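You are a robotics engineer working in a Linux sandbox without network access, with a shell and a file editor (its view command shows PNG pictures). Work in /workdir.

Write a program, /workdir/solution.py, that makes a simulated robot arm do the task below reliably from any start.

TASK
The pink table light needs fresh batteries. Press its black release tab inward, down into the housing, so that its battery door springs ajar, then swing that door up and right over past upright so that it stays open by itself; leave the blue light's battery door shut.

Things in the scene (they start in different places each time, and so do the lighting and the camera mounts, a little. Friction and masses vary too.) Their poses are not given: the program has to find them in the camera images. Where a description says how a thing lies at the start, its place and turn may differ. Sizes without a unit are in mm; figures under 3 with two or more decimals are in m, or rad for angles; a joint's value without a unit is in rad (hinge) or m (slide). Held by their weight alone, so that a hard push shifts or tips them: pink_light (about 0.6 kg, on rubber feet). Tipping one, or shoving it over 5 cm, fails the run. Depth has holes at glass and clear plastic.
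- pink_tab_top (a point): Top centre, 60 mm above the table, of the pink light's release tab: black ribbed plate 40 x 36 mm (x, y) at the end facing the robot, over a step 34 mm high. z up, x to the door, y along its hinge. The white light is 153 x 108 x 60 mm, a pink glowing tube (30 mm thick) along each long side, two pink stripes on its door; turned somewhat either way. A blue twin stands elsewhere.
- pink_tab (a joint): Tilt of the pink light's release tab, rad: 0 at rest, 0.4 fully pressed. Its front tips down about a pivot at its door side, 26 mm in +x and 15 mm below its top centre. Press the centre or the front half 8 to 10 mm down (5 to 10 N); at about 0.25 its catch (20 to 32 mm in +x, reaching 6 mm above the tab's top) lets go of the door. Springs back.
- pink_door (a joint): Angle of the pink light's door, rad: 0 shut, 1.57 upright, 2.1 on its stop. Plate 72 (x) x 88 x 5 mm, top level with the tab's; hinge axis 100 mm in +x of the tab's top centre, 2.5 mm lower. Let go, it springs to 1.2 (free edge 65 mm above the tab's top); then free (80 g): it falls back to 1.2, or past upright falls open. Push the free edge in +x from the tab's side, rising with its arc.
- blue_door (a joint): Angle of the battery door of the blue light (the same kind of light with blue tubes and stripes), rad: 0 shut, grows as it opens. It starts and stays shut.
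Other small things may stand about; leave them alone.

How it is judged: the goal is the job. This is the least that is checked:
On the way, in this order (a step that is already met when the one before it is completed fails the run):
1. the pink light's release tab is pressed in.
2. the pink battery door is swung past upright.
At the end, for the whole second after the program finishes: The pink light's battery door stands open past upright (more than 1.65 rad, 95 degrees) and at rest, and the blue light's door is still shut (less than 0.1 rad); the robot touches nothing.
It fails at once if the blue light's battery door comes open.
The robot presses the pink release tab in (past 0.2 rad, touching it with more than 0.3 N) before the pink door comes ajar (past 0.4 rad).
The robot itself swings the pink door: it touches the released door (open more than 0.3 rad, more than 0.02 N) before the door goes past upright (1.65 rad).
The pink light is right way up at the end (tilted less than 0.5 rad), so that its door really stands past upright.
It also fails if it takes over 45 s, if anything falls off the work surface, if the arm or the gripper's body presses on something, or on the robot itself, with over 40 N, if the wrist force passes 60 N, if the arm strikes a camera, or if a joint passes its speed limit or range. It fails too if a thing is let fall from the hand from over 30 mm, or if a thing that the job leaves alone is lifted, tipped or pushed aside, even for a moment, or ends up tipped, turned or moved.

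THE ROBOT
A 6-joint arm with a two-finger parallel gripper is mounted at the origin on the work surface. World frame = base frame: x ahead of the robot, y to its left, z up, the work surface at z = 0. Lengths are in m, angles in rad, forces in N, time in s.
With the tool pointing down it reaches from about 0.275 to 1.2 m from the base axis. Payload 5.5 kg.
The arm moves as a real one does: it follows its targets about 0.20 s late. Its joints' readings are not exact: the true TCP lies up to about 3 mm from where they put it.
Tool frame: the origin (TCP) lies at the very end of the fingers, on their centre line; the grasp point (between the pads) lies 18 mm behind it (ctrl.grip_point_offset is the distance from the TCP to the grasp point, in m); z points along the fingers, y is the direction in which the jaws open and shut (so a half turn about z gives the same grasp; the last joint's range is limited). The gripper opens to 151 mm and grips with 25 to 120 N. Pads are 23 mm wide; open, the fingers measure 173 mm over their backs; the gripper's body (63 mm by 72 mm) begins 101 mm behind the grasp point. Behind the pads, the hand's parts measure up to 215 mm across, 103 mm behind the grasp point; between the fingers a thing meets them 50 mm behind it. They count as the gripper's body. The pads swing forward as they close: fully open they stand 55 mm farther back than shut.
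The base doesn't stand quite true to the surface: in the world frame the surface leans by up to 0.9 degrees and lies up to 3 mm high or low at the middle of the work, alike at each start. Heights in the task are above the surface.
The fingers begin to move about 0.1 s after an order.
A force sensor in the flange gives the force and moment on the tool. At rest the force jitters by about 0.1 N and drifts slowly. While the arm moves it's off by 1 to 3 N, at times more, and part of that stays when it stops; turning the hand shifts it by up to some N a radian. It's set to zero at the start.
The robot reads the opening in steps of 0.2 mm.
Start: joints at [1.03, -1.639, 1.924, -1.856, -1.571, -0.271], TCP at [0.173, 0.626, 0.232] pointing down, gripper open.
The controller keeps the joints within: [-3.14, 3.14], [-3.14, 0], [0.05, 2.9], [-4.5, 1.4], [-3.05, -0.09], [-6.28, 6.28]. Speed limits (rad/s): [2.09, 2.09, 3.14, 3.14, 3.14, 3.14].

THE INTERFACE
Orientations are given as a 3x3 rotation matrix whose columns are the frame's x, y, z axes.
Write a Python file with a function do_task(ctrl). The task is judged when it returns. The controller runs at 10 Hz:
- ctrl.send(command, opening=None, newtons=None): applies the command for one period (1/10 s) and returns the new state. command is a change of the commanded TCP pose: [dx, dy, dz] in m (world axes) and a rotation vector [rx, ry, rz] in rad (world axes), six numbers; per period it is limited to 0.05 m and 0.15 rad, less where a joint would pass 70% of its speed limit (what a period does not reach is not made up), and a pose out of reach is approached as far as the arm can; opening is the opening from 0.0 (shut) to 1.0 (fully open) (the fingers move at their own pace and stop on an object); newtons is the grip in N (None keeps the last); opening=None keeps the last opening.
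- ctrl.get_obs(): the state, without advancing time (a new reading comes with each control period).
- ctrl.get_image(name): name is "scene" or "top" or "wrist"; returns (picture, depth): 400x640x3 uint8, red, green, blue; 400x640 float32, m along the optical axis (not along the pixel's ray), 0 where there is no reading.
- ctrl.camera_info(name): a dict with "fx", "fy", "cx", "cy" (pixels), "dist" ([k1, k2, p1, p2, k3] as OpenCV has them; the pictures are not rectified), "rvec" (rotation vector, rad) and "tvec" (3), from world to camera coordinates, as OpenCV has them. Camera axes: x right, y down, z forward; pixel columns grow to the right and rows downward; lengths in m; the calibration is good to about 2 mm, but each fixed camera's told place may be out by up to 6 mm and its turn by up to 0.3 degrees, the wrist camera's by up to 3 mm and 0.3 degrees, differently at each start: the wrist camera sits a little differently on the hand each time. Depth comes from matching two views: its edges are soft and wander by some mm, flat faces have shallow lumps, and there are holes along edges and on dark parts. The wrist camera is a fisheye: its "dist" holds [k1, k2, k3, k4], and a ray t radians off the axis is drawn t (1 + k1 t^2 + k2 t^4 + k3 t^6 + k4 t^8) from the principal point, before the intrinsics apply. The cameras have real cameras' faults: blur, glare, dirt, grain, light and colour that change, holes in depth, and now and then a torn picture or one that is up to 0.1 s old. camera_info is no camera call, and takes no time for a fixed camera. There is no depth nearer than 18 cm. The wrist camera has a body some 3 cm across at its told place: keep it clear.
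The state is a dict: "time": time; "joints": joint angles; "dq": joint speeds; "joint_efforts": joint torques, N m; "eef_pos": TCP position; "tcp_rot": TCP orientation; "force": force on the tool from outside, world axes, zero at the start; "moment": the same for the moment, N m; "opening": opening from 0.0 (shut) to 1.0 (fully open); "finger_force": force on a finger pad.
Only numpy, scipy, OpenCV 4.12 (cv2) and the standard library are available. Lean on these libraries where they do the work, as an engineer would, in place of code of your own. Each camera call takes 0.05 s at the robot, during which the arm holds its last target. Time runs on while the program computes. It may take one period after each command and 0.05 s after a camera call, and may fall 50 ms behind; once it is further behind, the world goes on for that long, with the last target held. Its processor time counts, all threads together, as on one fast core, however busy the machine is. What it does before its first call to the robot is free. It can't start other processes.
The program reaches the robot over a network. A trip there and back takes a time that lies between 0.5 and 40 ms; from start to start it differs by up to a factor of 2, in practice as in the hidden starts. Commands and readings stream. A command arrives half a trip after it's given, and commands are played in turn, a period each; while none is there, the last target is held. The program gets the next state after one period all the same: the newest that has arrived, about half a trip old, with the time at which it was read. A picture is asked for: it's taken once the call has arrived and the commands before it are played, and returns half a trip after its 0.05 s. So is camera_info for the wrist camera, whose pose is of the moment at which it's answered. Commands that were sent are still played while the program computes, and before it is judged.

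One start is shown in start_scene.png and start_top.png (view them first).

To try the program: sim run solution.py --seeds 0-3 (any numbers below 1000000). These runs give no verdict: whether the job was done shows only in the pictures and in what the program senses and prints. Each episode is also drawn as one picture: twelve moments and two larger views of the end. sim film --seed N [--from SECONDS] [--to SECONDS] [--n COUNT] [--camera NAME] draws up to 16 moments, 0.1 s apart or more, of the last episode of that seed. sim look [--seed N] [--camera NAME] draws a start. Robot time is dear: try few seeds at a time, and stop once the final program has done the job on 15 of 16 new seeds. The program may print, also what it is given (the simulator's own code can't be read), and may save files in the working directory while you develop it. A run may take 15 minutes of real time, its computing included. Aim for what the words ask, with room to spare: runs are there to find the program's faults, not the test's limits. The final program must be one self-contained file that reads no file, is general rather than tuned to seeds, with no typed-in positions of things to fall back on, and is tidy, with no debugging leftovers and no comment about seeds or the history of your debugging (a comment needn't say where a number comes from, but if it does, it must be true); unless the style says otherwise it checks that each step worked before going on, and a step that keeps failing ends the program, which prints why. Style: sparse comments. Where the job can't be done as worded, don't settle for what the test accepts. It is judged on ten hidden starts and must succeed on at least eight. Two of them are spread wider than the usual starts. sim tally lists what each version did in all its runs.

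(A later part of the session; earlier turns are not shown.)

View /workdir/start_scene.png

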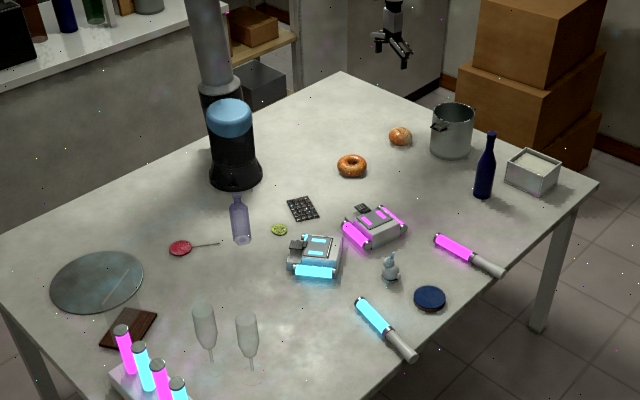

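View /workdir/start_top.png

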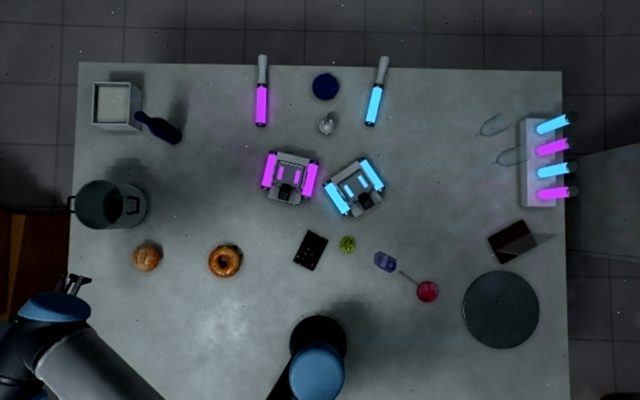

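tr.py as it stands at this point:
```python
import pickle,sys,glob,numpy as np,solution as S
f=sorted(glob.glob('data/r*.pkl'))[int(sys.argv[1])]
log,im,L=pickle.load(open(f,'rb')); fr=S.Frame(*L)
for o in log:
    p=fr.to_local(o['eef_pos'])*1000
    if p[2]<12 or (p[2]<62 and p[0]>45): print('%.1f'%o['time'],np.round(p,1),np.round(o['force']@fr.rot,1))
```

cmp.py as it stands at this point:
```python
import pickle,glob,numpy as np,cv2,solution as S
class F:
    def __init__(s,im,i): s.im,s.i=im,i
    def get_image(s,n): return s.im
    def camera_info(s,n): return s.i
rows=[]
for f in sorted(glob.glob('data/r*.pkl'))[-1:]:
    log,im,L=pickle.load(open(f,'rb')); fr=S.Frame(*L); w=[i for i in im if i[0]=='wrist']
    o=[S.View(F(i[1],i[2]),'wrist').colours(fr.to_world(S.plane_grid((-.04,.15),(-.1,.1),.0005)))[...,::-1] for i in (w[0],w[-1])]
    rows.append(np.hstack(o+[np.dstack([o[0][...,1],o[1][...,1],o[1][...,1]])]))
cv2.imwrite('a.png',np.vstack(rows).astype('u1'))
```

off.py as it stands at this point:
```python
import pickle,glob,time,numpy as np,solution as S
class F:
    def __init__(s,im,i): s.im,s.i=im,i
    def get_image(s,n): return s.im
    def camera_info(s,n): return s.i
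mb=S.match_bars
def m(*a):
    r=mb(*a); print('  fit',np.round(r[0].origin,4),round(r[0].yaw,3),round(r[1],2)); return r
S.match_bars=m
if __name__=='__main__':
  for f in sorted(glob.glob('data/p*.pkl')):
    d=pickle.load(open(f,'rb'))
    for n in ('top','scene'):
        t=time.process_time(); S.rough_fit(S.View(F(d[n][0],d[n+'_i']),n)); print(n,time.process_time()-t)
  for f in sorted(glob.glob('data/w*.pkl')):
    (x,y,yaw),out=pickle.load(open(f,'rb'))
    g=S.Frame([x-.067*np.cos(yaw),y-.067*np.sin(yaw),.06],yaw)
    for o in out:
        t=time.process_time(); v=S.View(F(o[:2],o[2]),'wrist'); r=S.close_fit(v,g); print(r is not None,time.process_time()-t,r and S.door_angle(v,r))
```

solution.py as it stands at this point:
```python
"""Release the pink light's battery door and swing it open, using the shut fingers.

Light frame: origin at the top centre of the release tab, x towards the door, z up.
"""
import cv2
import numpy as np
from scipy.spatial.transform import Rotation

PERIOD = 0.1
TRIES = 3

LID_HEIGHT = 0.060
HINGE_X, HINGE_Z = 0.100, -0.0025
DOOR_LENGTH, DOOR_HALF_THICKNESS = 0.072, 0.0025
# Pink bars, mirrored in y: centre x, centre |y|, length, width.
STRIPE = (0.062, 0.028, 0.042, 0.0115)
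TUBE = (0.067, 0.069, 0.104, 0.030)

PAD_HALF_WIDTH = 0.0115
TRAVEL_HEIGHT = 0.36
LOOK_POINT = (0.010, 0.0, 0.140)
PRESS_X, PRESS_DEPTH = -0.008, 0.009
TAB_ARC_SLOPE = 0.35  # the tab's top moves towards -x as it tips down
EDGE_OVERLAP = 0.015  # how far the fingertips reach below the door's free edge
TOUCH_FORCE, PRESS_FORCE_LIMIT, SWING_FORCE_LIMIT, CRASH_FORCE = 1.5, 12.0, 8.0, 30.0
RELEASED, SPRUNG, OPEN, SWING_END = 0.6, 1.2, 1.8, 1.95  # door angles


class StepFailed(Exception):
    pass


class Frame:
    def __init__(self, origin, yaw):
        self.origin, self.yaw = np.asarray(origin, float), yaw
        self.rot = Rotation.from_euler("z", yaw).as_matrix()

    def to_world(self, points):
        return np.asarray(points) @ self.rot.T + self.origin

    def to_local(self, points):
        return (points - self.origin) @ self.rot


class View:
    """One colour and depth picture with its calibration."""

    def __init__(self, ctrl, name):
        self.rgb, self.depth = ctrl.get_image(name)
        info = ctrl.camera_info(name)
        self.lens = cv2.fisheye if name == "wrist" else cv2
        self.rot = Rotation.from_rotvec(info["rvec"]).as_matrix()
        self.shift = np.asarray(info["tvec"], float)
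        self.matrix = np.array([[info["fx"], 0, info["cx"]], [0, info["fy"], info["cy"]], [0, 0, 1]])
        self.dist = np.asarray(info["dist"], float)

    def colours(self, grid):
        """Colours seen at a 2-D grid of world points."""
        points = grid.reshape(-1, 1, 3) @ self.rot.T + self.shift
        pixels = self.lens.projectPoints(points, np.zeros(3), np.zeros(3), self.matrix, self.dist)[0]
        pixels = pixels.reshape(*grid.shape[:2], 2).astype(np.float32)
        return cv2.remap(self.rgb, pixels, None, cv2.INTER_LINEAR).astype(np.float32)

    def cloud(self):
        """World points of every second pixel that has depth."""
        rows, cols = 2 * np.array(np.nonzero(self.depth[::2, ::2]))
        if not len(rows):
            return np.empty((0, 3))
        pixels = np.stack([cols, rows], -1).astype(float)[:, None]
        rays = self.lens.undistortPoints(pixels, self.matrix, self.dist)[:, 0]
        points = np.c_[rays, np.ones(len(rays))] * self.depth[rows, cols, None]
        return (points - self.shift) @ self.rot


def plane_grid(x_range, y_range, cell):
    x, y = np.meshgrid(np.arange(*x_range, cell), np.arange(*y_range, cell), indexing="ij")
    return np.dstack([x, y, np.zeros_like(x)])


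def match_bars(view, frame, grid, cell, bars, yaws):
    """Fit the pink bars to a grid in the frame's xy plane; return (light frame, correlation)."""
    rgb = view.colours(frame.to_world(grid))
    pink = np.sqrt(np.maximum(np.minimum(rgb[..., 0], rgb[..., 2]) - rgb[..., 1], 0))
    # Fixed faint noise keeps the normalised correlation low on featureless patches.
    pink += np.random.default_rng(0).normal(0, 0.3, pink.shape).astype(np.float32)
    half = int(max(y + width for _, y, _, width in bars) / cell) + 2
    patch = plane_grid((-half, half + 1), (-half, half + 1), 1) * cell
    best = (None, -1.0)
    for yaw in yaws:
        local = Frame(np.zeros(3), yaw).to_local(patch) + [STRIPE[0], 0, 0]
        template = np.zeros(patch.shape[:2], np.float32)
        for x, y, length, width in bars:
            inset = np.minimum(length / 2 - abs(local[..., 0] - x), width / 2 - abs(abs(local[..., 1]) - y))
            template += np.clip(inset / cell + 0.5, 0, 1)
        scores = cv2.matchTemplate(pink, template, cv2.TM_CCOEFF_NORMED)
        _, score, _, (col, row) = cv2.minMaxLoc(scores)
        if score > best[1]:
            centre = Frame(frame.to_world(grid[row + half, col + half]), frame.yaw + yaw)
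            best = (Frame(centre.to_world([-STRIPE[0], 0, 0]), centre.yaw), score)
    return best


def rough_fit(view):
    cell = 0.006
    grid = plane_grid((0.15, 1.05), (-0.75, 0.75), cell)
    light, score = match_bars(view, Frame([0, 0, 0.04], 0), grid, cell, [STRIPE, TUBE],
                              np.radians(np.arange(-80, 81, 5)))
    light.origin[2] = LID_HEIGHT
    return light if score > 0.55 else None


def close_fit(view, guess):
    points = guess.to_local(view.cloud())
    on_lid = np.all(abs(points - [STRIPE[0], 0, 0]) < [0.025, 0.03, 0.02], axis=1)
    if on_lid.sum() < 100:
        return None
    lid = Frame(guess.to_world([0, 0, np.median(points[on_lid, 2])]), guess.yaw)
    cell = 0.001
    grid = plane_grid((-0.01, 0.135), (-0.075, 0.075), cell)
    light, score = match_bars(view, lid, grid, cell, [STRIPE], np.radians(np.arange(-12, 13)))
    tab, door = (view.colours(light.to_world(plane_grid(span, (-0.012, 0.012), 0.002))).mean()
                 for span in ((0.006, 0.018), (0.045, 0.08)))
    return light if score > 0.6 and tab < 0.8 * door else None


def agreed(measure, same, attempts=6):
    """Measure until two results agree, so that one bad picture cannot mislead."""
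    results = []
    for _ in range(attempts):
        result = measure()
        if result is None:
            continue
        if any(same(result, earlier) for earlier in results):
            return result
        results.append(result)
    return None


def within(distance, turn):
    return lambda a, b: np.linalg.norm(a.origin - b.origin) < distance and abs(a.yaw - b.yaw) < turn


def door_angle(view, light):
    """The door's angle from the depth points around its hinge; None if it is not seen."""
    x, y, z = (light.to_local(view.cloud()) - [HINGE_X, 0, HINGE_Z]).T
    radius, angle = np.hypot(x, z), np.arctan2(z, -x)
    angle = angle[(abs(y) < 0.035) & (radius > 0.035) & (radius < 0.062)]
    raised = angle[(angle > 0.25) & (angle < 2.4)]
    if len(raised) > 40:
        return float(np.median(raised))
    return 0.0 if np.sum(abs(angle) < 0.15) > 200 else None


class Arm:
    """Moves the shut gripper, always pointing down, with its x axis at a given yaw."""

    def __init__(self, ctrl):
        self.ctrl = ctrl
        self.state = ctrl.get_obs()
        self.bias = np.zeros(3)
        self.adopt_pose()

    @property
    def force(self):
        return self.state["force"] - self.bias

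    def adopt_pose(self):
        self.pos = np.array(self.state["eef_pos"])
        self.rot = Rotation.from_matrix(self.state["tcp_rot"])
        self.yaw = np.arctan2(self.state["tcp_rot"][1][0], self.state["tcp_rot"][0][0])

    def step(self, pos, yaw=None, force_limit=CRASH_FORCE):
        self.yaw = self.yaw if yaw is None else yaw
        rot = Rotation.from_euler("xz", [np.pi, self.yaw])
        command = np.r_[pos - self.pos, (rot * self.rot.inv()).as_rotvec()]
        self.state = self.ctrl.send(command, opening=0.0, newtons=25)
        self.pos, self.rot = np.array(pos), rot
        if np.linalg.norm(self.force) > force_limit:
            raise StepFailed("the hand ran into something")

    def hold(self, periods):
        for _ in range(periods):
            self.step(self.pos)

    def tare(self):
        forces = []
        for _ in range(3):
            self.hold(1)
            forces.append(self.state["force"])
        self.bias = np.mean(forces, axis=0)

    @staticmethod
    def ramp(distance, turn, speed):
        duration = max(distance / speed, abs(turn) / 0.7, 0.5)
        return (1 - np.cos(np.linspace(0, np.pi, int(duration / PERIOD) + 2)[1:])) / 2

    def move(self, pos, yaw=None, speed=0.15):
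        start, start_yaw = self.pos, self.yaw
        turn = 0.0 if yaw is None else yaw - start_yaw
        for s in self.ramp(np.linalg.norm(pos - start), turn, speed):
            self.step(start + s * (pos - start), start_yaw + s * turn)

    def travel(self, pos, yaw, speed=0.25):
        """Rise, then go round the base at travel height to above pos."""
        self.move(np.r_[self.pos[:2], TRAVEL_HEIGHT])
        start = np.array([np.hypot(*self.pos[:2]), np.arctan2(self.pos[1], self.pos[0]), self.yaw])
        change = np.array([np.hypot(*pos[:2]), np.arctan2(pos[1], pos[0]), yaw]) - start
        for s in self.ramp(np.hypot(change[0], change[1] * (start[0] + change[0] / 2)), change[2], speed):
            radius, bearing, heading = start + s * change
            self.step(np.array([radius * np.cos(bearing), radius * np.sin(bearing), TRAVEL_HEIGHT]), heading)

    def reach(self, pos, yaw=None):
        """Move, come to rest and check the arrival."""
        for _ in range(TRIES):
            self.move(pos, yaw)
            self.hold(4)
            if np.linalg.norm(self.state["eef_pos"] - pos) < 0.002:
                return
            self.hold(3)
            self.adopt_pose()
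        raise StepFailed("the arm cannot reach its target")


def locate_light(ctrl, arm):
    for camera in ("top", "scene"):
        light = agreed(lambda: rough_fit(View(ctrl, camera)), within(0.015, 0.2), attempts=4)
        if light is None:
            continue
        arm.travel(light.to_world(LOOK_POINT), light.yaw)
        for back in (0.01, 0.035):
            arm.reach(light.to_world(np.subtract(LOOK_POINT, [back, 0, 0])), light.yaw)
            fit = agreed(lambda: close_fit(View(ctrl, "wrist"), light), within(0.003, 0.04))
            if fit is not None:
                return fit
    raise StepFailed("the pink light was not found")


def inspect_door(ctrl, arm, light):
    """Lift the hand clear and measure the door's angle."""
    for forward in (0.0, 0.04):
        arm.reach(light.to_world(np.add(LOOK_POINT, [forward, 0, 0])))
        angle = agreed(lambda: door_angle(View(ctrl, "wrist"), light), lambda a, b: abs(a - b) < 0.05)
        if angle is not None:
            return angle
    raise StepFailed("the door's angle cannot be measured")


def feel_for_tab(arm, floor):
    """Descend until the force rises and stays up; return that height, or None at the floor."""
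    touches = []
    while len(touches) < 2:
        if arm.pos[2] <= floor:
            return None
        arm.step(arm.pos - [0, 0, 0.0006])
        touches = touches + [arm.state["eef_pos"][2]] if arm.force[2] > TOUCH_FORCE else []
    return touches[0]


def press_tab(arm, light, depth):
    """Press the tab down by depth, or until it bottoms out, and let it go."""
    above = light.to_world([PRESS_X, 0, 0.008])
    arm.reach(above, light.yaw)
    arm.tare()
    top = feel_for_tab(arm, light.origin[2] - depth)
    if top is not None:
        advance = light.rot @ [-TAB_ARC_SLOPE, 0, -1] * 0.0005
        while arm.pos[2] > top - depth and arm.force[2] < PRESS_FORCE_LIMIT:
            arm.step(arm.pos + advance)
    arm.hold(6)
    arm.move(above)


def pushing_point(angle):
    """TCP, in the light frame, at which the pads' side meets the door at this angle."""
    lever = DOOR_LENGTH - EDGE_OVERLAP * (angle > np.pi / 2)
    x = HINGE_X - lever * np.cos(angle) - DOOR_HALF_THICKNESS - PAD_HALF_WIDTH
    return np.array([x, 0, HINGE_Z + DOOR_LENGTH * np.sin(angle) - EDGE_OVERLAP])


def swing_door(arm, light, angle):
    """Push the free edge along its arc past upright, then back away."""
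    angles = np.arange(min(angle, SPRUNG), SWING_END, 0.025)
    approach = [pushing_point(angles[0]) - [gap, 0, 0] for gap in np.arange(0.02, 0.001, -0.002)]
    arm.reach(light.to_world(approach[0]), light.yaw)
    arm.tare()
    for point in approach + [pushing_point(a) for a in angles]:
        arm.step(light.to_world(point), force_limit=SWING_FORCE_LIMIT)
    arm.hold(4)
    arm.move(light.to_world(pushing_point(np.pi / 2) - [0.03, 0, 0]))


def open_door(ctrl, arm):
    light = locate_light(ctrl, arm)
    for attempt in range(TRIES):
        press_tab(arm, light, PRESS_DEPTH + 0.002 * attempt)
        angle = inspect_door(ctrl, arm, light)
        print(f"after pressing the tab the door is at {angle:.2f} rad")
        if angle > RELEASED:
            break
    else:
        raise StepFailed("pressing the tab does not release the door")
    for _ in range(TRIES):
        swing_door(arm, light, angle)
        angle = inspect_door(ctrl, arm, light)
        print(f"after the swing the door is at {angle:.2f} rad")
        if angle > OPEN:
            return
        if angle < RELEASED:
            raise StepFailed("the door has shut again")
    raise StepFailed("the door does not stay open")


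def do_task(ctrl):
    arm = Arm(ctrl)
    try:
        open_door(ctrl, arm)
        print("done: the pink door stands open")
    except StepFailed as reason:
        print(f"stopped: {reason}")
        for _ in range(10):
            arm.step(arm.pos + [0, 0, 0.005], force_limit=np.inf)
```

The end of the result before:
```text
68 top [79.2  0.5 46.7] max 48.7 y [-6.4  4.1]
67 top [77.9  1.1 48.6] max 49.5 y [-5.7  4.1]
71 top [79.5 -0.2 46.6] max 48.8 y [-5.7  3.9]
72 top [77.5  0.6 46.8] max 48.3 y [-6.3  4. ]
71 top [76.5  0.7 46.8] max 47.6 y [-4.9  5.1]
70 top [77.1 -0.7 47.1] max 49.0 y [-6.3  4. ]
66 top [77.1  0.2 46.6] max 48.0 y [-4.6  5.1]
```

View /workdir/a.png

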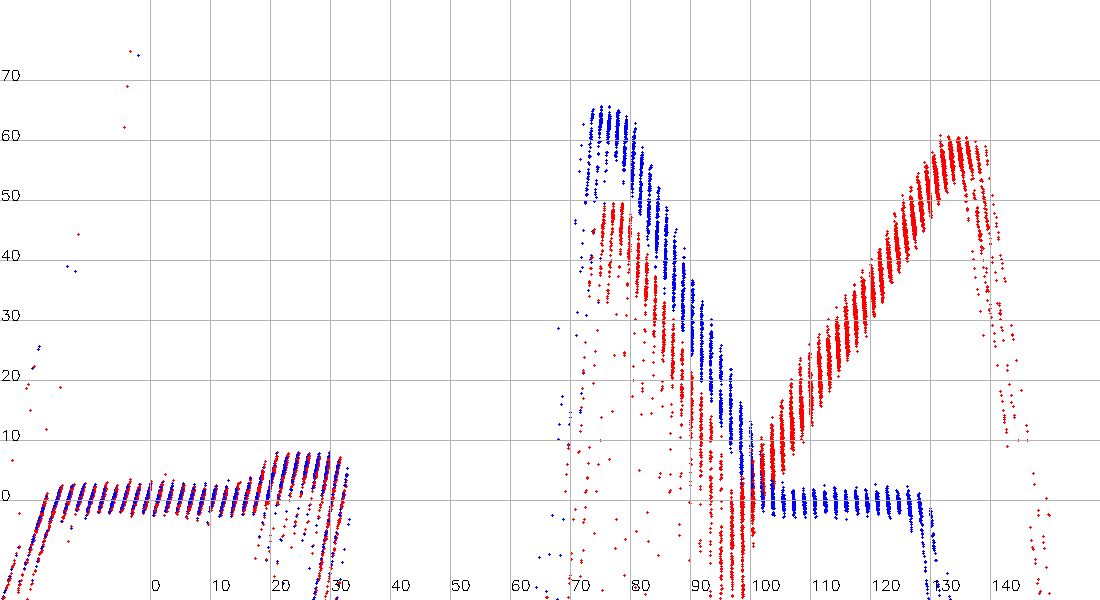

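```bash
cd /workdir; python3 - <<'E'
s=open('solution.py').read()
def rep(a,b):
    global s
    assert s.count(a)==1,a
    s=s.replace(a,b)
rep('''EDGE_OVERLAP = 0.015  # how far the fingertips reach below the door's free edge
''','''# The fingertips pass above and beside the spring lever that stands under the middle of the door.
EDGE_OVERLAP, PUSH_Y = 0.010, 0.026
''')
rep('''until it bottoms out, and let it go."""''','''until it bottoms out; return the light frame at the felt height."""''')
rep('''    arm.move(above)
''','''    arm.move(above)
    return light if top is None else Frame(np.r_[light.origin[:2], top], light.yaw)
''')
rep('np.array([x, 0, HINGE_Z +','np.array([x, PUSH_Y, HINGE_Z +')
rep('        press_tab(arm, light, PRESS','        felt = press_tab(arm, light, PRESS')
rep('        swing_door(arm, light, angle)\n','        swing_door(arm, felt, angle)\n')
rep('angle[(abs(y) < 0.035) &','angle[(abs(y) > 0.012) & (abs(y) < 0.038) &')
open('solution.py','w').write(s)
E
mv data/r*.pkl old; cat solution.py wrap.txt > dev.py; sim run dev.py --seeds 102; python3 tr.py 0 | tail -48; sed -i 's/\[2:4\]/[-1:]/' cmp.py; python3 cmp.py;  sim film --seed 102 --from 12.5 --to 18 --n 12 --camera wrist
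```

View /workdir/a.png

```text
seed 102: ran (20.09 s)
  peaks (forces smoothed over 0.04 s; joint_speed as a share of its limit): {'wrist_N': 5.89, 'joint_speed': 0.29}
  printed:
    fit [0.4757 0.3388 0.04  ] 0.349 0.81
    fit [0.4757 0.3388 0.04  ] 0.349 0.81
    fit [0.4693 0.3301 0.0603] 0.349 0.92
    fit [0.4693 0.3301 0.0603] 0.349 0.91
    after pressing the tab the door is at 1.25 rad
    after the swing the door is at 2.06 rad
    done: the pink door stands open
    data/r1799223583629.pkl
seed 102 drawn, picture: /workdir/pics/film_26_102.png
1 run
7.7 [-9.1  0.   0.1] [-3.2  0.2  4.4]
7.8 [-9.3  0.  -0.5] [-3.7  0.1  4.3]
7.9 [-9.5  0.  -0.9] [-3.5 -0.   4.5]
8.0 [-9.7  0.1 -1.4] [-3.6  0.2  4.3]
8.1 [-9.8  0.  -1.9] [-3.2  0.2  4.2]
8.2 [-10.    0.   -2.4] [-3.4  0.5  4.1]
8.3 [-10.2   0.   -2.9] [-3.2  0.3  4.2]
8.4 [-10.3   0.   -3.4] [-2.4  0.1  4.1]
8.5 [-10.5   0.   -3.9] [-2.6 -0.1  3.6]
8.6 [-10.6   0.   -4.3] [-2.6 -0.1  3.5]
8.7 [-10.7   0.   -4.7] [-2.5  0.2  3.7]
8.8 [-10.7   0.   -4.8] [-2.2  0.1  3.7]
8.9 [-10.7   0.   -4.9] [-2.2  0.6  3.9]
9.0 [-10.7   0.   -4.9] [-2.4  0.3  4. ]
9.1 [-10.7   0.   -4.9] [-2.3  0.4  4.1]
9.2 [-10.7   0.   -4.9] [-2.1  0.4  3.8]
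9.3 [-10.7   0.   -4.6] [-1.9  0.2  3.8]
9.4 [-10.5   0.   -3.5] [-1.8  0.1  2.6]
9.5 [-10.    0.   -1.3] [-0.7  0.2  1.2]
9.6 [-9.2  0.   1.5] [1.2 0.7 0.4]
9.7 [-8.6  0.   4.3] [0.9 0.9 0.2]
9.8 [-8.3 -0.   6.3] [0.5 0.7 0.2]
9.9 [-8.   0.   8.7] [ 0.4  0.4 -0.5]
13.1 [45.7 26.  59.1] [ 0.1  0.2 -0. ]
13.2 [47.7 26.  59.1] [-0.3  0.8  0.1]
13.3 [49.7 26.  59.1] [-0.   0.9  0.1]
13.4 [51.7 26.  59.1] [ 0.3  0.2 -0.2]
13.5 [53.7 26.  59.1] [-0.1  0.5  0.4]
13.6 [55.7 26.  59.1] [-0.2  1.1 -0.1]
13.7 [57.7 26.  59.1] [-0.6  0.7  0. ]
13.8 [59.5 26.  59.3] [-1.2  0.5  0.4]
13.9 [61.3 26.  59.7] [-0.5  0.6  1.1]
14.0 [63.1 26.  60.3] [-0.2  0.3  0.4]
14.1 [64.8 26.  60.8] [0.  0.7 0.4]
14.2 [66.5 26.  61.3] [-0.7  0.5  0.2]
14.3 [68.3 26.  61.7] [ 0.2  0.5 -0.3]
16.3 [101.4  26.   61.7] [-0.3  0.6  0.5]
16.4 [102.9  26.   61.3] [-0.1  0.3  0.1]
16.5 [104.4  26.   60.8] [-0.5  0.4  0.1]
16.6 [105.8  26.   60.2] [ 0.3  0.1 -0.1]
16.7 [106.8  26.   59.8] [0.5 0.2 0.4]
16.8 [107.3  26.   59.6] [0.2 0.  0. ]
16.9 [107.4  26.   59.5] [ 0.2  0.2 -0.2]
17.0 [107.4  26.   59.5] [ 0.3 -0.2 -0.4]
17.1 [106.3  26.   59.6] [ 1.  -0.1 -0.1]
17.2 [101.8  26.   60. ] [1.5 0.7 0.1]
17.3 [93.3 26.  60.7] [ 1.7 -0.3  0.4]
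17.4 [82.4 26.  61.8] [ 0.7  1.  -0.5]
picture: /workdir/pics/part_3_102.png
```

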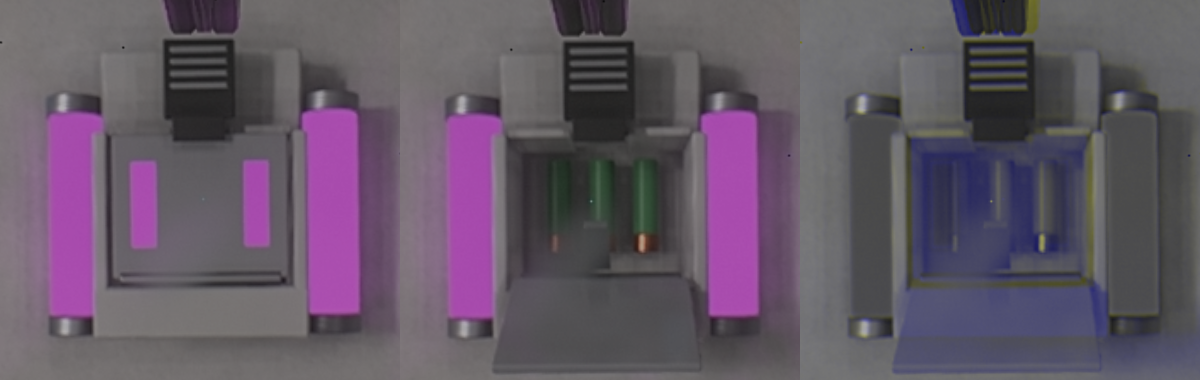

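```bash
cd /workdir; sed -i 's/above = light.to_world(\[PRESS_X, 0, 0.008\])/above = light.to_world([PRESS_X, 0, 0.012])/' solution.py; python3 - <<'E'
import pickle,glob,numpy as np,solution as S
from off import F
for f in sorted(glob.glob('data/p*.pkl')):
    d=pickle.load(open(f,'rb'))
    P=S.View(F(d['top'][0],d['top_i']),'top').cloud(); q=P[(P[:,0]>.35)&(abs(P[:,1])<.65)&(P[:,0]<.95)]
    print(np.round(q[np.argsort(-q[:,2])[:2]],3).tolist())
E
sim run solution.py --seeds 200-207 | grep -v -e drawn -e printed
```

```text
[[0.741, 0.514, 0.248], [0.735, 0.509, 0.248]]
[[0.675, 0.489, 0.25], [0.675, 0.501, 0.248]]
[[0.725, 0.543, 0.263], [0.725, 0.554, 0.262]]
[[0.677, 0.485, 0.262], [0.672, 0.481, 0.257]]
[[0.751, 0.554, 0.243], [0.745, 0.548, 0.243]]
[[0.634, 0.532, 0.252], [0.64, 0.533, 0.251]]
seed 200: ran (21.48 s)
  peaks (forces smoothed over 0.04 s; joint_speed as a share of its limit): {'wrist_N': 5.02, 'joint_speed': 0.31}
    after pressing the tab the door is at 1.25 rad
    after the swing the door is at 2.06 rad
    done: the pink door stands open
seed 201: ran (22.15 s)
  peaks (forces smoothed over 0.04 s; joint_speed as a share of its limit): {'wrist_N': 5.45, 'joint_speed': 0.3}
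    after pressing the tab the door is at 1.25 rad
    after the swing the door is at 2.06 rad
    done: the pink door stands open
seed 202: ran (22.53 s)
  peaks (forces smoothed over 0.04 s; joint_speed as a share of its limit): {'wrist_N': 5.05, 'joint_speed': 0.29}
    after pressing the tab the door is at 1.24 rad
    after the swing the door is at 2.06 rad
    done: the pink door stands open
seed 203: ran (22.13 s)
  peaks (forces smoothed over 0.04 s; joint_speed as a share of its limit): {'wrist_N': 5.01, 'joint_speed': 0.3}
    after pressing the tab the door is at 1.24 rad
    after the swing the door is at 2.06 rad
    done: the pink door stands open
seed 204: ran (21.47 s)
  peaks (forces smoothed over 0.04 s; joint_speed as a share of its limit): {'wrist_N': 6.05, 'joint_speed': 0.27}
    after pressing the tab the door is at 1.25 rad
    after the swing the door is at 2.05 rad
    done: the pink door stands open
seed 205: ran (22.64 s)
  peaks (forces smoothed over 0.04 s; joint_speed as a share of its limit): {'wrist_N': 7.2, 'joint_speed': 0.25}
    after pressing the tab the door is at 1.25 rad
    after the swing the door is at 2.06 rad
    done: the pink door stands open
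seed 206: ran (21.82 s)
  peaks (forces smoothed over 0.04 s; joint_speed as a share of its limit): {'wrist_N': 6.25, 'joint_speed': 0.31}
    after pressing the tab the door is at 1.24 rad
    after the swing the door is at 2.04 rad
    done: the pink door stands open
seed 207: ran (21.57 s)
  peaks (forces smoothed over 0.04 s; joint_speed as a share of its limit): {'wrist_N': 5.78, 'joint_speed': 0.3}
    after pressing the tab the door is at 1.26 rad
    after the swing the door is at 2.07 rad
    done: the pink door stands open
8 run
```

```bash
cd /workdir; sim run solution.py --seeds 208-215 | grep -v -e drawn -e printed; python3 - <<'E'
import cv2,glob,numpy as np
t=[cv2.resize(cv2.imread(sorted(glob.glob('pics/film_*_%d.png'%s))[-1])[675:],(660,248),interpolation=cv2.INTER_AREA) for s in range(200,216)]
t+=[t[0]*0]*2
cv2.imwrite('a.png',np.vstack([np.hstack(t[i:i+3]) for i in range(0,18,3)]))
E
sim tally; cat solution.py
```

View /workdir/a.png

```text
seed 208: ran (22.12 s)
  peaks (forces smoothed over 0.04 s; joint_speed as a share of its limit): {'wrist_N': 7.39, 'joint_speed': 0.31}
    after pressing the tab the door is at 1.24 rad
    after the swing the door is at 2.03 rad
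    done: the pink door stands open
seed 209: ran (23.47 s)
  peaks (forces smoothed over 0.04 s; joint_speed as a share of its limit): {'wrist_N': 5.84, 'joint_speed': 0.34}
    after pressing the tab the door is at 1.26 rad
    after the swing the door is at 2.07 rad
    done: the pink door stands open
seed 210: ran (24.17 s)
  peaks (forces smoothed over 0.04 s; joint_speed as a share of its limit): {'wrist_N': 6.1, 'joint_speed': 0.33}
    after pressing the tab the door is at 1.24 rad
    after the swing the door is at 2.04 rad
    done: the pink door stands open
seed 211: ran (22.35 s)
  peaks (forces smoothed over 0.04 s; joint_speed as a share of its limit): {'wrist_N': 4.59, 'joint_speed': 0.32}
    after pressing the tab the door is at 1.25 rad
    after the swing the door is at 2.07 rad
    done: the pink door stands open
seed 212: ran (24.53 s)
  peaks (forces smoothed over 0.04 s; joint_speed as a share of its limit): {'wrist_N': 4.33, 'joint_speed': 0.3}
    after pressing the tab the door is at 1.23 rad
    after the swing the door is at 2.04 rad
    done: the pink door stands open
seed 213: ran (23.67 s)
  peaks (forces smoothed over 0.04 s; joint_speed as a share of its limit): {'wrist_N': 4.74, 'joint_speed': 0.32}
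    after pressing the tab the door is at 1.25 rad
    after the swing the door is at 2.06 rad
    done: the pink door stands open
seed 214: ran (28.82 s)
  peaks (forces smoothed over 0.04 s; joint_speed as a share of its limit): {'wrist_N': 12.16, 'joint_speed': 0.28}
    after pressing the tab the door is at 0.00 rad
    after pressing the tab the door is at 1.25 rad
    after the swing the door is at 2.05 rad
    done: the pink door stands open
seed 215: ran (22.47 s)
  peaks (forces smoothed over 0.04 s; joint_speed as a share of its limit): {'wrist_N': 4.7, 'joint_speed': 0.34}
    after pressing the tab the door is at 1.25 rad
    after the swing the door is at 2.05 rad
    done: the pink door stands open
8 run
version 1, probe.py: 6 runs, on seeds 0-5; peak wrist force 0 N, highest fall 0 mm, largest shift of a thing to be left alone 0 mm
version 2, probe.py: 3 runs, on seeds 1-3; peak wrist force 2 N, highest fall 0 mm, largest shift of a thing to be left alone 0 mm
version 3, dev.py: 3 runs, on seeds 0-2; peak wrist force 6 N, highest fall 0 mm, largest shift of a thing to be left alone 0 mm
version 4, dev.py: 5 runs, on seeds 10-13,102; peak wrist force 11 N, highest fall 0 mm, largest shift of a thing to be left alone 0 mm
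version 5, solution.py: 8 runs, on seeds 100-107; peak wrist force 11 N, highest fall 0 mm, largest shift of a thing to be left alone 0 mm
version 6, dev.py: 1 runs, on seeds 102; peak wrist force 6 N, highest fall 0 mm, largest shift of a thing to be left alone 0 mm
version 7, solution.py as it stands: 16 runs, on seeds 200-215; peak wrist force 12 N, highest fall 0 mm, largest shift of a thing to be left alone 0 mm
"""Release the pink light's battery door and swing it open, using the shut fingers.

Light frame: origin at the top centre of the release tab, x towards the door, z up.
"""
import cv2
import numpy as np
from scipy.spatial.transform import Rotation

PERIOD = 0.1
TRIES = 3

LID_HEIGHT = 0.060
HINGE_X, HINGE_Z = 0.100, -0.0025
DOOR_LENGTH, DOOR_HALF_THICKNESS = 0.072, 0.0025
# Pink bars, mirrored in y: centre x, centre |y|, length, width.
STRIPE = (0.062, 0.028, 0.042, 0.0115)
TUBE = (0.067, 0.069, 0.104, 0.030)

PAD_HALF_WIDTH = 0.0115
TRAVEL_HEIGHT = 0.36
LOOK_POINT = (0.010, 0.0, 0.140)
PRESS_X, PRESS_DEPTH = -0.008, 0.009
TAB_ARC_SLOPE = 0.35  # the tab's top moves towards -x as it tips down
# The fingertips pass above and beside the spring lever that stands under the middle of the door.
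EDGE_OVERLAP, PUSH_Y = 0.010, 0.026
TOUCH_FORCE, PRESS_FORCE_LIMIT, SWING_FORCE_LIMIT, CRASH_FORCE = 1.5, 12.0, 8.0, 30.0
RELEASED, SPRUNG, OPEN, SWING_END = 0.6, 1.2, 1.8, 1.95  # door angles


class StepFailed(Exception):
    pass


class Frame:
    def __init__(self, origin, yaw):
        self.origin, self.yaw = np.asarray(origin, float), yaw
        self.rot = Rotation.from_euler("z", yaw).as_matrix()

    def to_world(self, points):
        return np.asarray(points) @ self.rot.T + self.origin

    def to_local(self, points):
        return (points - self.origin) @ self.rot


class View:
    """One colour and depth picture with its calibration."""

    def __init__(self, ctrl, name):
        self.rgb, self.depth = ctrl.get_image(name)
        info = ctrl.camera_info(name)
        self.lens = cv2.fisheye if name == "wrist" else cv2
        self.rot = Rotation.from_rotvec(info["rvec"]).as_matrix()
        self.shift = np.asarray(info["tvec"], float)
        self.matrix = np.array([[info["fx"], 0, info["cx"]], [0, info["fy"], info["cy"]], [0, 0, 1]])
        self.dist = np.asarray(info["dist"], float)

    def colours(self, grid):
        """Colours seen at a 2-D grid of world points."""
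        points = grid.reshape(-1, 1, 3) @ self.rot.T + self.shift
        pixels = self.lens.projectPoints(points, np.zeros(3), np.zeros(3), self.matrix, self.dist)[0]
        pixels = pixels.reshape(*grid.shape[:2], 2).astype(np.float32)
        return cv2.remap(self.rgb, pixels, None, cv2.INTER_LINEAR).astype(np.float32)

    def cloud(self):
        """World points of every second pixel that has depth."""
        rows, cols = 2 * np.array(np.nonzero(self.depth[::2, ::2]))
        if not len(rows):
            return np.empty((0, 3))
        pixels = np.stack([cols, rows], -1).astype(float)[:, None]
        rays = self.lens.undistortPoints(pixels, self.matrix, self.dist)[:, 0]
        points = np.c_[rays, np.ones(len(rays))] * self.depth[rows, cols, None]
        return (points - self.shift) @ self.rot


def plane_grid(x_range, y_range, cell):
    x, y = np.meshgrid(np.arange(*x_range, cell), np.arange(*y_range, cell), indexing="ij")
    return np.dstack([x, y, np.zeros_like(x)])


def match_bars(view, frame, grid, cell, bars, yaws):
    """Fit the pink bars to a grid in the frame's xy plane; return (light frame, correlation)."""
    rgb = view.colours(frame.to_world(grid))
    pink = np.sqrt(np.maximum(np.minimum(rgb[..., 0], rgb[..., 2]) - rgb[..., 1], 0))
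    # Fixed faint noise keeps the normalised correlation low on featureless patches.
    pink += np.random.default_rng(0).normal(0, 0.3, pink.shape).astype(np.float32)
    half = int(max(y + width for _, y, _, width in bars) / cell) + 2
    patch = plane_grid((-half, half + 1), (-half, half + 1), 1) * cell
    best = (None, -1.0)
    for yaw in yaws:
        local = Frame(np.zeros(3), yaw).to_local(patch) + [STRIPE[0], 0, 0]
        template = np.zeros(patch.shape[:2], np.float32)
        for x, y, length, width in bars:
            inset = np.minimum(length / 2 - abs(local[..., 0] - x), width / 2 - abs(abs(local[..., 1]) - y))
            template += np.clip(inset / cell + 0.5, 0, 1)
        scores = cv2.matchTemplate(pink, template, cv2.TM_CCOEFF_NORMED)
        _, score, _, (col, row) = cv2.minMaxLoc(scores)
        if score > best[1]:
            centre = Frame(frame.to_world(grid[row + half, col + half]), frame.yaw + yaw)
            best = (Frame(centre.to_world([-STRIPE[0], 0, 0]), centre.yaw), score)
    return best


def rough_fit(view):
    cell = 0.006
    grid = plane_grid((0.15, 1.05), (-0.75, 0.75), cell)
    light, score = match_bars(view, Frame([0, 0, 0.04], 0), grid, cell, [STRIPE, TUBE],
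                              np.radians(np.arange(-80, 81, 5)))
    light.origin[2] = LID_HEIGHT
    return light if score > 0.55 else None


def close_fit(view, guess):
    points = guess.to_local(view.cloud())
    on_lid = np.all(abs(points - [STRIPE[0], 0, 0]) < [0.025, 0.03, 0.02], axis=1)
    if on_lid.sum() < 100:
        return None
    lid = Frame(guess.to_world([0, 0, np.median(points[on_lid, 2])]), guess.yaw)
    cell = 0.001
    grid = plane_grid((-0.01, 0.135), (-0.075, 0.075), cell)
    light, score = match_bars(view, lid, grid, cell, [STRIPE], np.radians(np.arange(-12, 13)))
    tab, door = (view.colours(light.to_world(plane_grid(span, (-0.012, 0.012), 0.002))).mean()
                 for span in ((0.006, 0.018), (0.045, 0.08)))
    return light if score > 0.6 and tab < 0.8 * door else None


def agreed(measure, same, attempts=6):
    """Measure until two results agree, so that one bad picture cannot mislead."""
    results = []
    for _ in range(attempts):
        result = measure()
        if result is None:
            continue
        if any(same(result, earlier) for earlier in results):
            return result
        results.append(result)
    return None


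def within(distance, turn):
    return lambda a, b: np.linalg.norm(a.origin - b.origin) < distance and abs(a.yaw - b.yaw) < turn


def door_angle(view, light):
    """The door's angle from the depth points around its hinge; None if it is not seen."""
    x, y, z = (light.to_local(view.cloud()) - [HINGE_X, 0, HINGE_Z]).T
    radius, angle = np.hypot(x, z), np.arctan2(z, -x)
    angle = angle[(abs(y) > 0.012) & (abs(y) < 0.038) & (radius > 0.035) & (radius < 0.062)]
    raised = angle[(angle > 0.25) & (angle < 2.4)]
    if len(raised) > 40:
        return float(np.median(raised))
    return 0.0 if np.sum(abs(angle) < 0.15) > 200 else None


class Arm:
    """Moves the shut gripper, always pointing down, with its x axis at a given yaw."""

    def __init__(self, ctrl):
        self.ctrl = ctrl
        self.state = ctrl.get_obs()
        self.bias = np.zeros(3)
        self.adopt_pose()

    @property
    def force(self):
        return self.state["force"] - self.bias

    def adopt_pose(self):
        self.pos = np.array(self.state["eef_pos"])
        self.rot = Rotation.from_matrix(self.state["tcp_rot"])
        self.yaw = np.arctan2(self.state["tcp_rot"][1][0], self.state["tcp_rot"][0][0])

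    def step(self, pos, yaw=None, force_limit=CRASH_FORCE):
        self.yaw = self.yaw if yaw is None else yaw
        rot = Rotation.from_euler("xz", [np.pi, self.yaw])
        command = np.r_[pos - self.pos, (rot * self.rot.inv()).as_rotvec()]
        self.state = self.ctrl.send(command, opening=0.0, newtons=25)
        self.pos, self.rot = np.array(pos), rot
        if np.linalg.norm(self.force) > force_limit:
            raise StepFailed("the hand ran into something")

    def hold(self, periods):
        for _ in range(periods):
            self.step(self.pos)

    def tare(self):
        forces = []
        for _ in range(3):
            self.hold(1)
            forces.append(self.state["force"])
        self.bias = np.mean(forces, axis=0)

    @staticmethod
    def ramp(distance, turn, speed):
        duration = max(distance / speed, abs(turn) / 0.7, 0.5)
        return (1 - np.cos(np.linspace(0, np.pi, int(duration / PERIOD) + 2)[1:])) / 2

    def move(self, pos, yaw=None, speed=0.15):
        start, start_yaw = self.pos, self.yaw
        turn = 0.0 if yaw is None else yaw - start_yaw
        for s in self.ramp(np.linalg.norm(pos - start), turn, speed):
            self.step(start + s * (pos - start), start_yaw + s * turn)

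    def travel(self, pos, yaw, speed=0.25):
        """Rise, then go round the base at travel height to above pos."""
        self.move(np.r_[self.pos[:2], TRAVEL_HEIGHT])
        start = np.array([np.hypot(*self.pos[:2]), np.arctan2(self.pos[1], self.pos[0]), self.yaw])
        change = np.array([np.hypot(*pos[:2]), np.arctan2(pos[1], pos[0]), yaw]) - start
        for s in self.ramp(np.hypot(change[0], change[1] * (start[0] + change[0] / 2)), change[2], speed):
            radius, bearing, heading = start + s * change
            self.step(np.array([radius * np.cos(bearing), radius * np.sin(bearing), TRAVEL_HEIGHT]), heading)

    def reach(self, pos, yaw=None):
        """Move, come to rest and check the arrival."""
        for _ in range(TRIES):
            self.move(pos, yaw)
            self.hold(4)
            if np.linalg.norm(self.state["eef_pos"] - pos) < 0.002:
                return
            self.hold(3)
            self.adopt_pose()
        raise StepFailed("the arm cannot reach its target")


def locate_light(ctrl, arm):
    for camera in ("top", "scene"):
        light = agreed(lambda: rough_fit(View(ctrl, camera)), within(0.015, 0.2), attempts=4)
        if light is None:
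            continue
        arm.travel(light.to_world(LOOK_POINT), light.yaw)
        for back in (0.01, 0.035):
            arm.reach(light.to_world(np.subtract(LOOK_POINT, [back, 0, 0])), light.yaw)
            fit = agreed(lambda: close_fit(View(ctrl, "wrist"), light), within(0.003, 0.04))
            if fit is not None:
                return fit
    raise StepFailed("the pink light was not found")


def inspect_door(ctrl, arm, light):
    """Lift the hand clear and measure the door's angle."""
    for forward in (0.0, 0.04):
        arm.reach(light.to_world(np.add(LOOK_POINT, [forward, 0, 0])))
        angle = agreed(lambda: door_angle(View(ctrl, "wrist"), light), lambda a, b: abs(a - b) < 0.05)
        if angle is not None:
            return angle
    raise StepFailed("the door's angle cannot be measured")


def feel_for_tab(arm, floor):
    """Descend until the force rises and stays up; return that height, or None at the floor."""
    touches = []
    while len(touches) < 2:
        if arm.pos[2] <= floor:
            return None
        arm.step(arm.pos - [0, 0, 0.0006])
        touches = touches + [arm.state["eef_pos"][2]] if arm.force[2] > TOUCH_FORCE else []
    return touches[0]


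def press_tab(arm, light, depth):
    """Press the tab down by depth, or until it bottoms out; return the light frame at the felt height."""
    above = light.to_world([PRESS_X, 0, 0.012])
    arm.reach(above, light.yaw)
    arm.tare()
    top = feel_for_tab(arm, light.origin[2] - depth)
    if top is not None:
        advance = light.rot @ [-TAB_ARC_SLOPE, 0, -1] * 0.0005
        while arm.pos[2] > top - depth and arm.force[2] < PRESS_FORCE_LIMIT:
            arm.step(arm.pos + advance)
    arm.hold(6)
    arm.move(above)
    return light if top is None else Frame(np.r_[light.origin[:2], top], light.yaw)


def pushing_point(angle):
    """TCP, in the light frame, at which the pads' side meets the door at this angle."""
    lever = DOOR_LENGTH - EDGE_OVERLAP * (angle > np.pi / 2)
    x = HINGE_X - lever * np.cos(angle) - DOOR_HALF_THICKNESS - PAD_HALF_WIDTH
    return np.array([x, PUSH_Y, HINGE_Z + DOOR_LENGTH * np.sin(angle) - EDGE_OVERLAP])


def swing_door(arm, light, angle):
    """Push the free edge along its arc past upright, then back away."""
    angles = np.arange(min(angle, SPRUNG), SWING_END, 0.025)
    approach = [pushing_point(angles[0]) - [gap, 0, 0] for gap in np.arange(0.02, 0.001, -0.002)]
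    arm.reach(light.to_world(approach[0]), light.yaw)
    arm.tare()
    for point in approach + [pushing_point(a) for a in angles]:
        arm.step(light.to_world(point), force_limit=SWING_FORCE_LIMIT)
    arm.hold(4)
    arm.move(light.to_world(pushing_point(np.pi / 2) - [0.03, 0, 0]))


def open_door(ctrl, arm):
    light = locate_light(ctrl, arm)
    for attempt in range(TRIES):
        felt = press_tab(arm, light, PRESS_DEPTH + 0.002 * attempt)
        angle = inspect_door(ctrl, arm, light)
        print(f"after pressing the tab the door is at {angle:.2f} rad")
        if angle > RELEASED:
            break
    else:
        raise StepFailed("pressing the tab does not release the door")
    for _ in range(TRIES):
        swing_door(arm, felt, angle)
        angle = inspect_door(ctrl, arm, light)
        print(f"after the swing the door is at {angle:.2f} rad")
        if angle > OPEN:
            return
        if angle < RELEASED:
            raise StepFailed("the door has shut again")
    raise StepFailed("the door does not stay open")


def do_task(ctrl):
    arm = Arm(ctrl)
    try:
        open_door(ctrl, arm)
        print("done: the pink door stands open")
    except StepFailed as reason:
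        print(f"stopped: {reason}")
        for _ in range(10):
            arm.step(arm.pos + [0, 0, 0.005], force_limit=np.inf)
```

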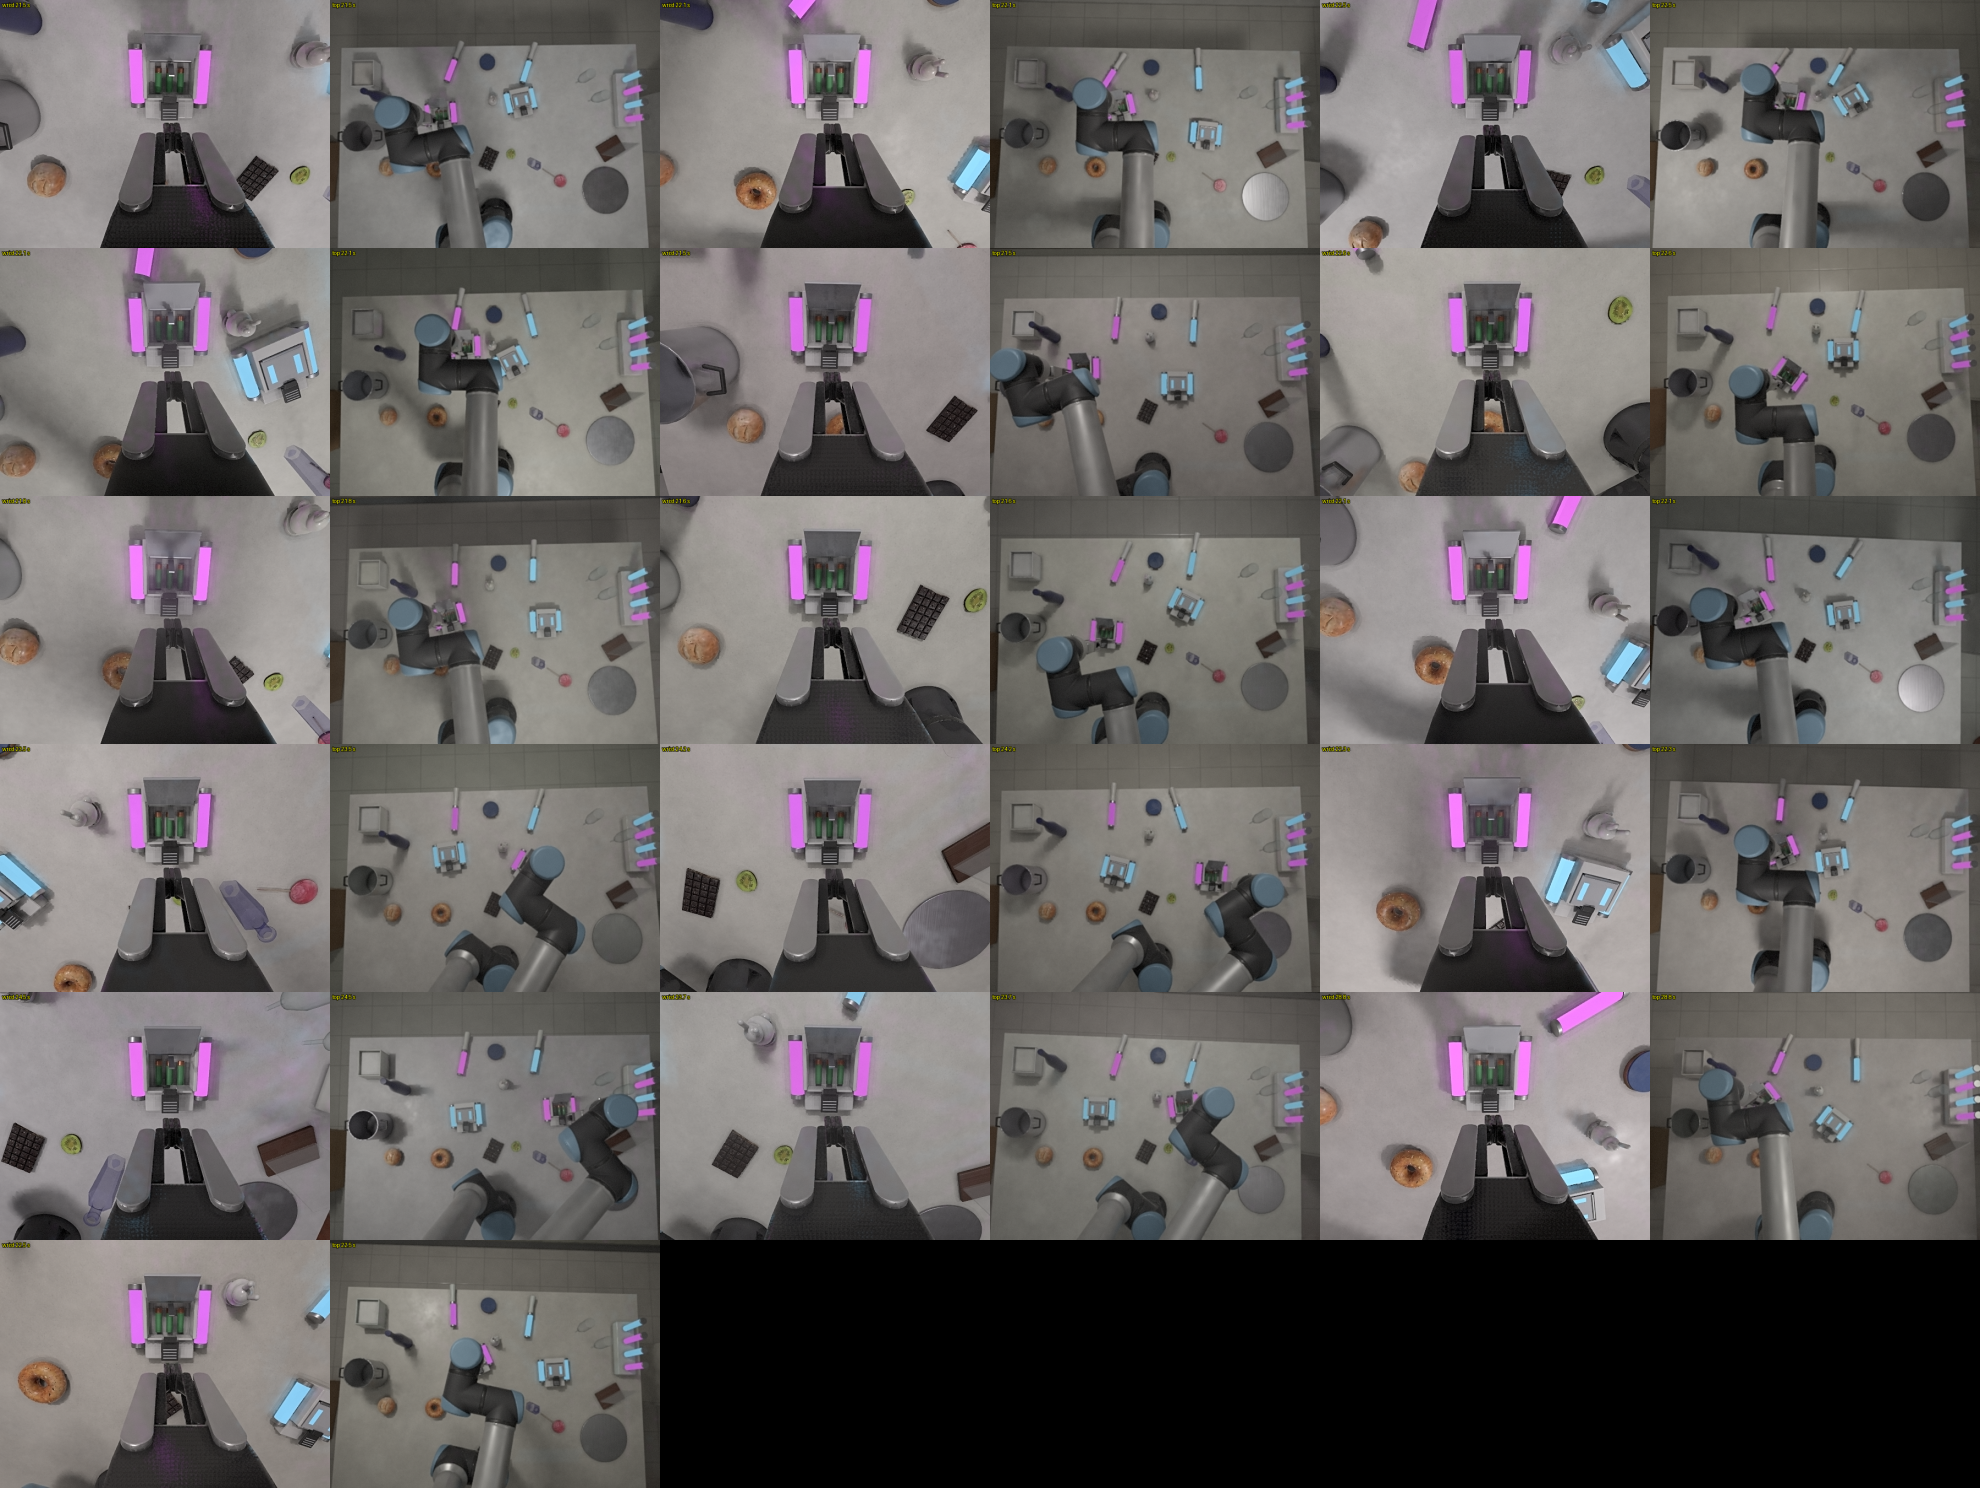

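```bash
cd /workdir; sim film --seed 214 --from 6.5 --to 18.5 --n 16 --camera wrist | tee /tmp/o; cp $(awk '{print $2}' /tmp/o) a.png; rm -rf probe.py lib0.py v.py dev.py wrap.txt off.py tr.py shift.py cmp.py b.png data old __pycache__; ls
```

View /workdir/a.png

```text
picture: /workdir/pics/part_4_214.png
a.png
pics
solution.py
start_scene.png
start_top.png
```

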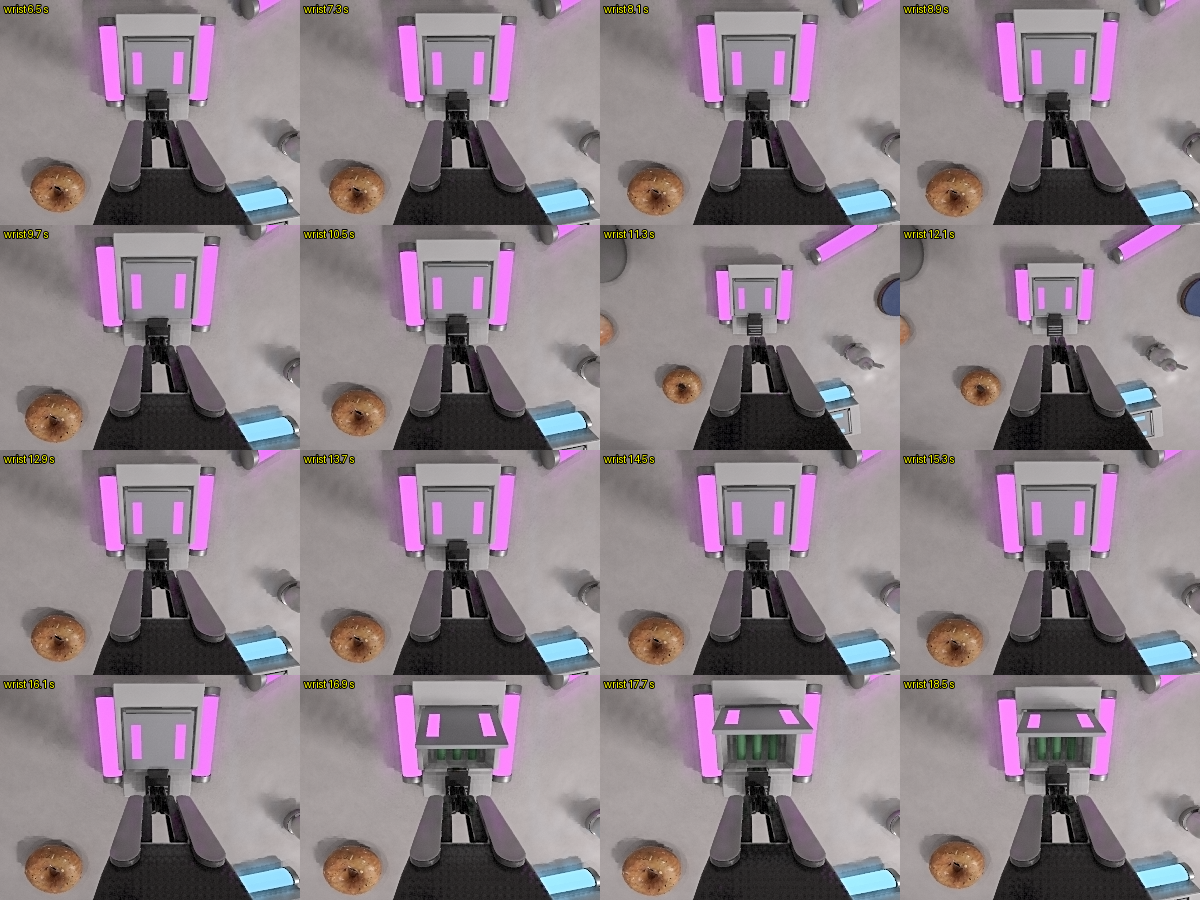

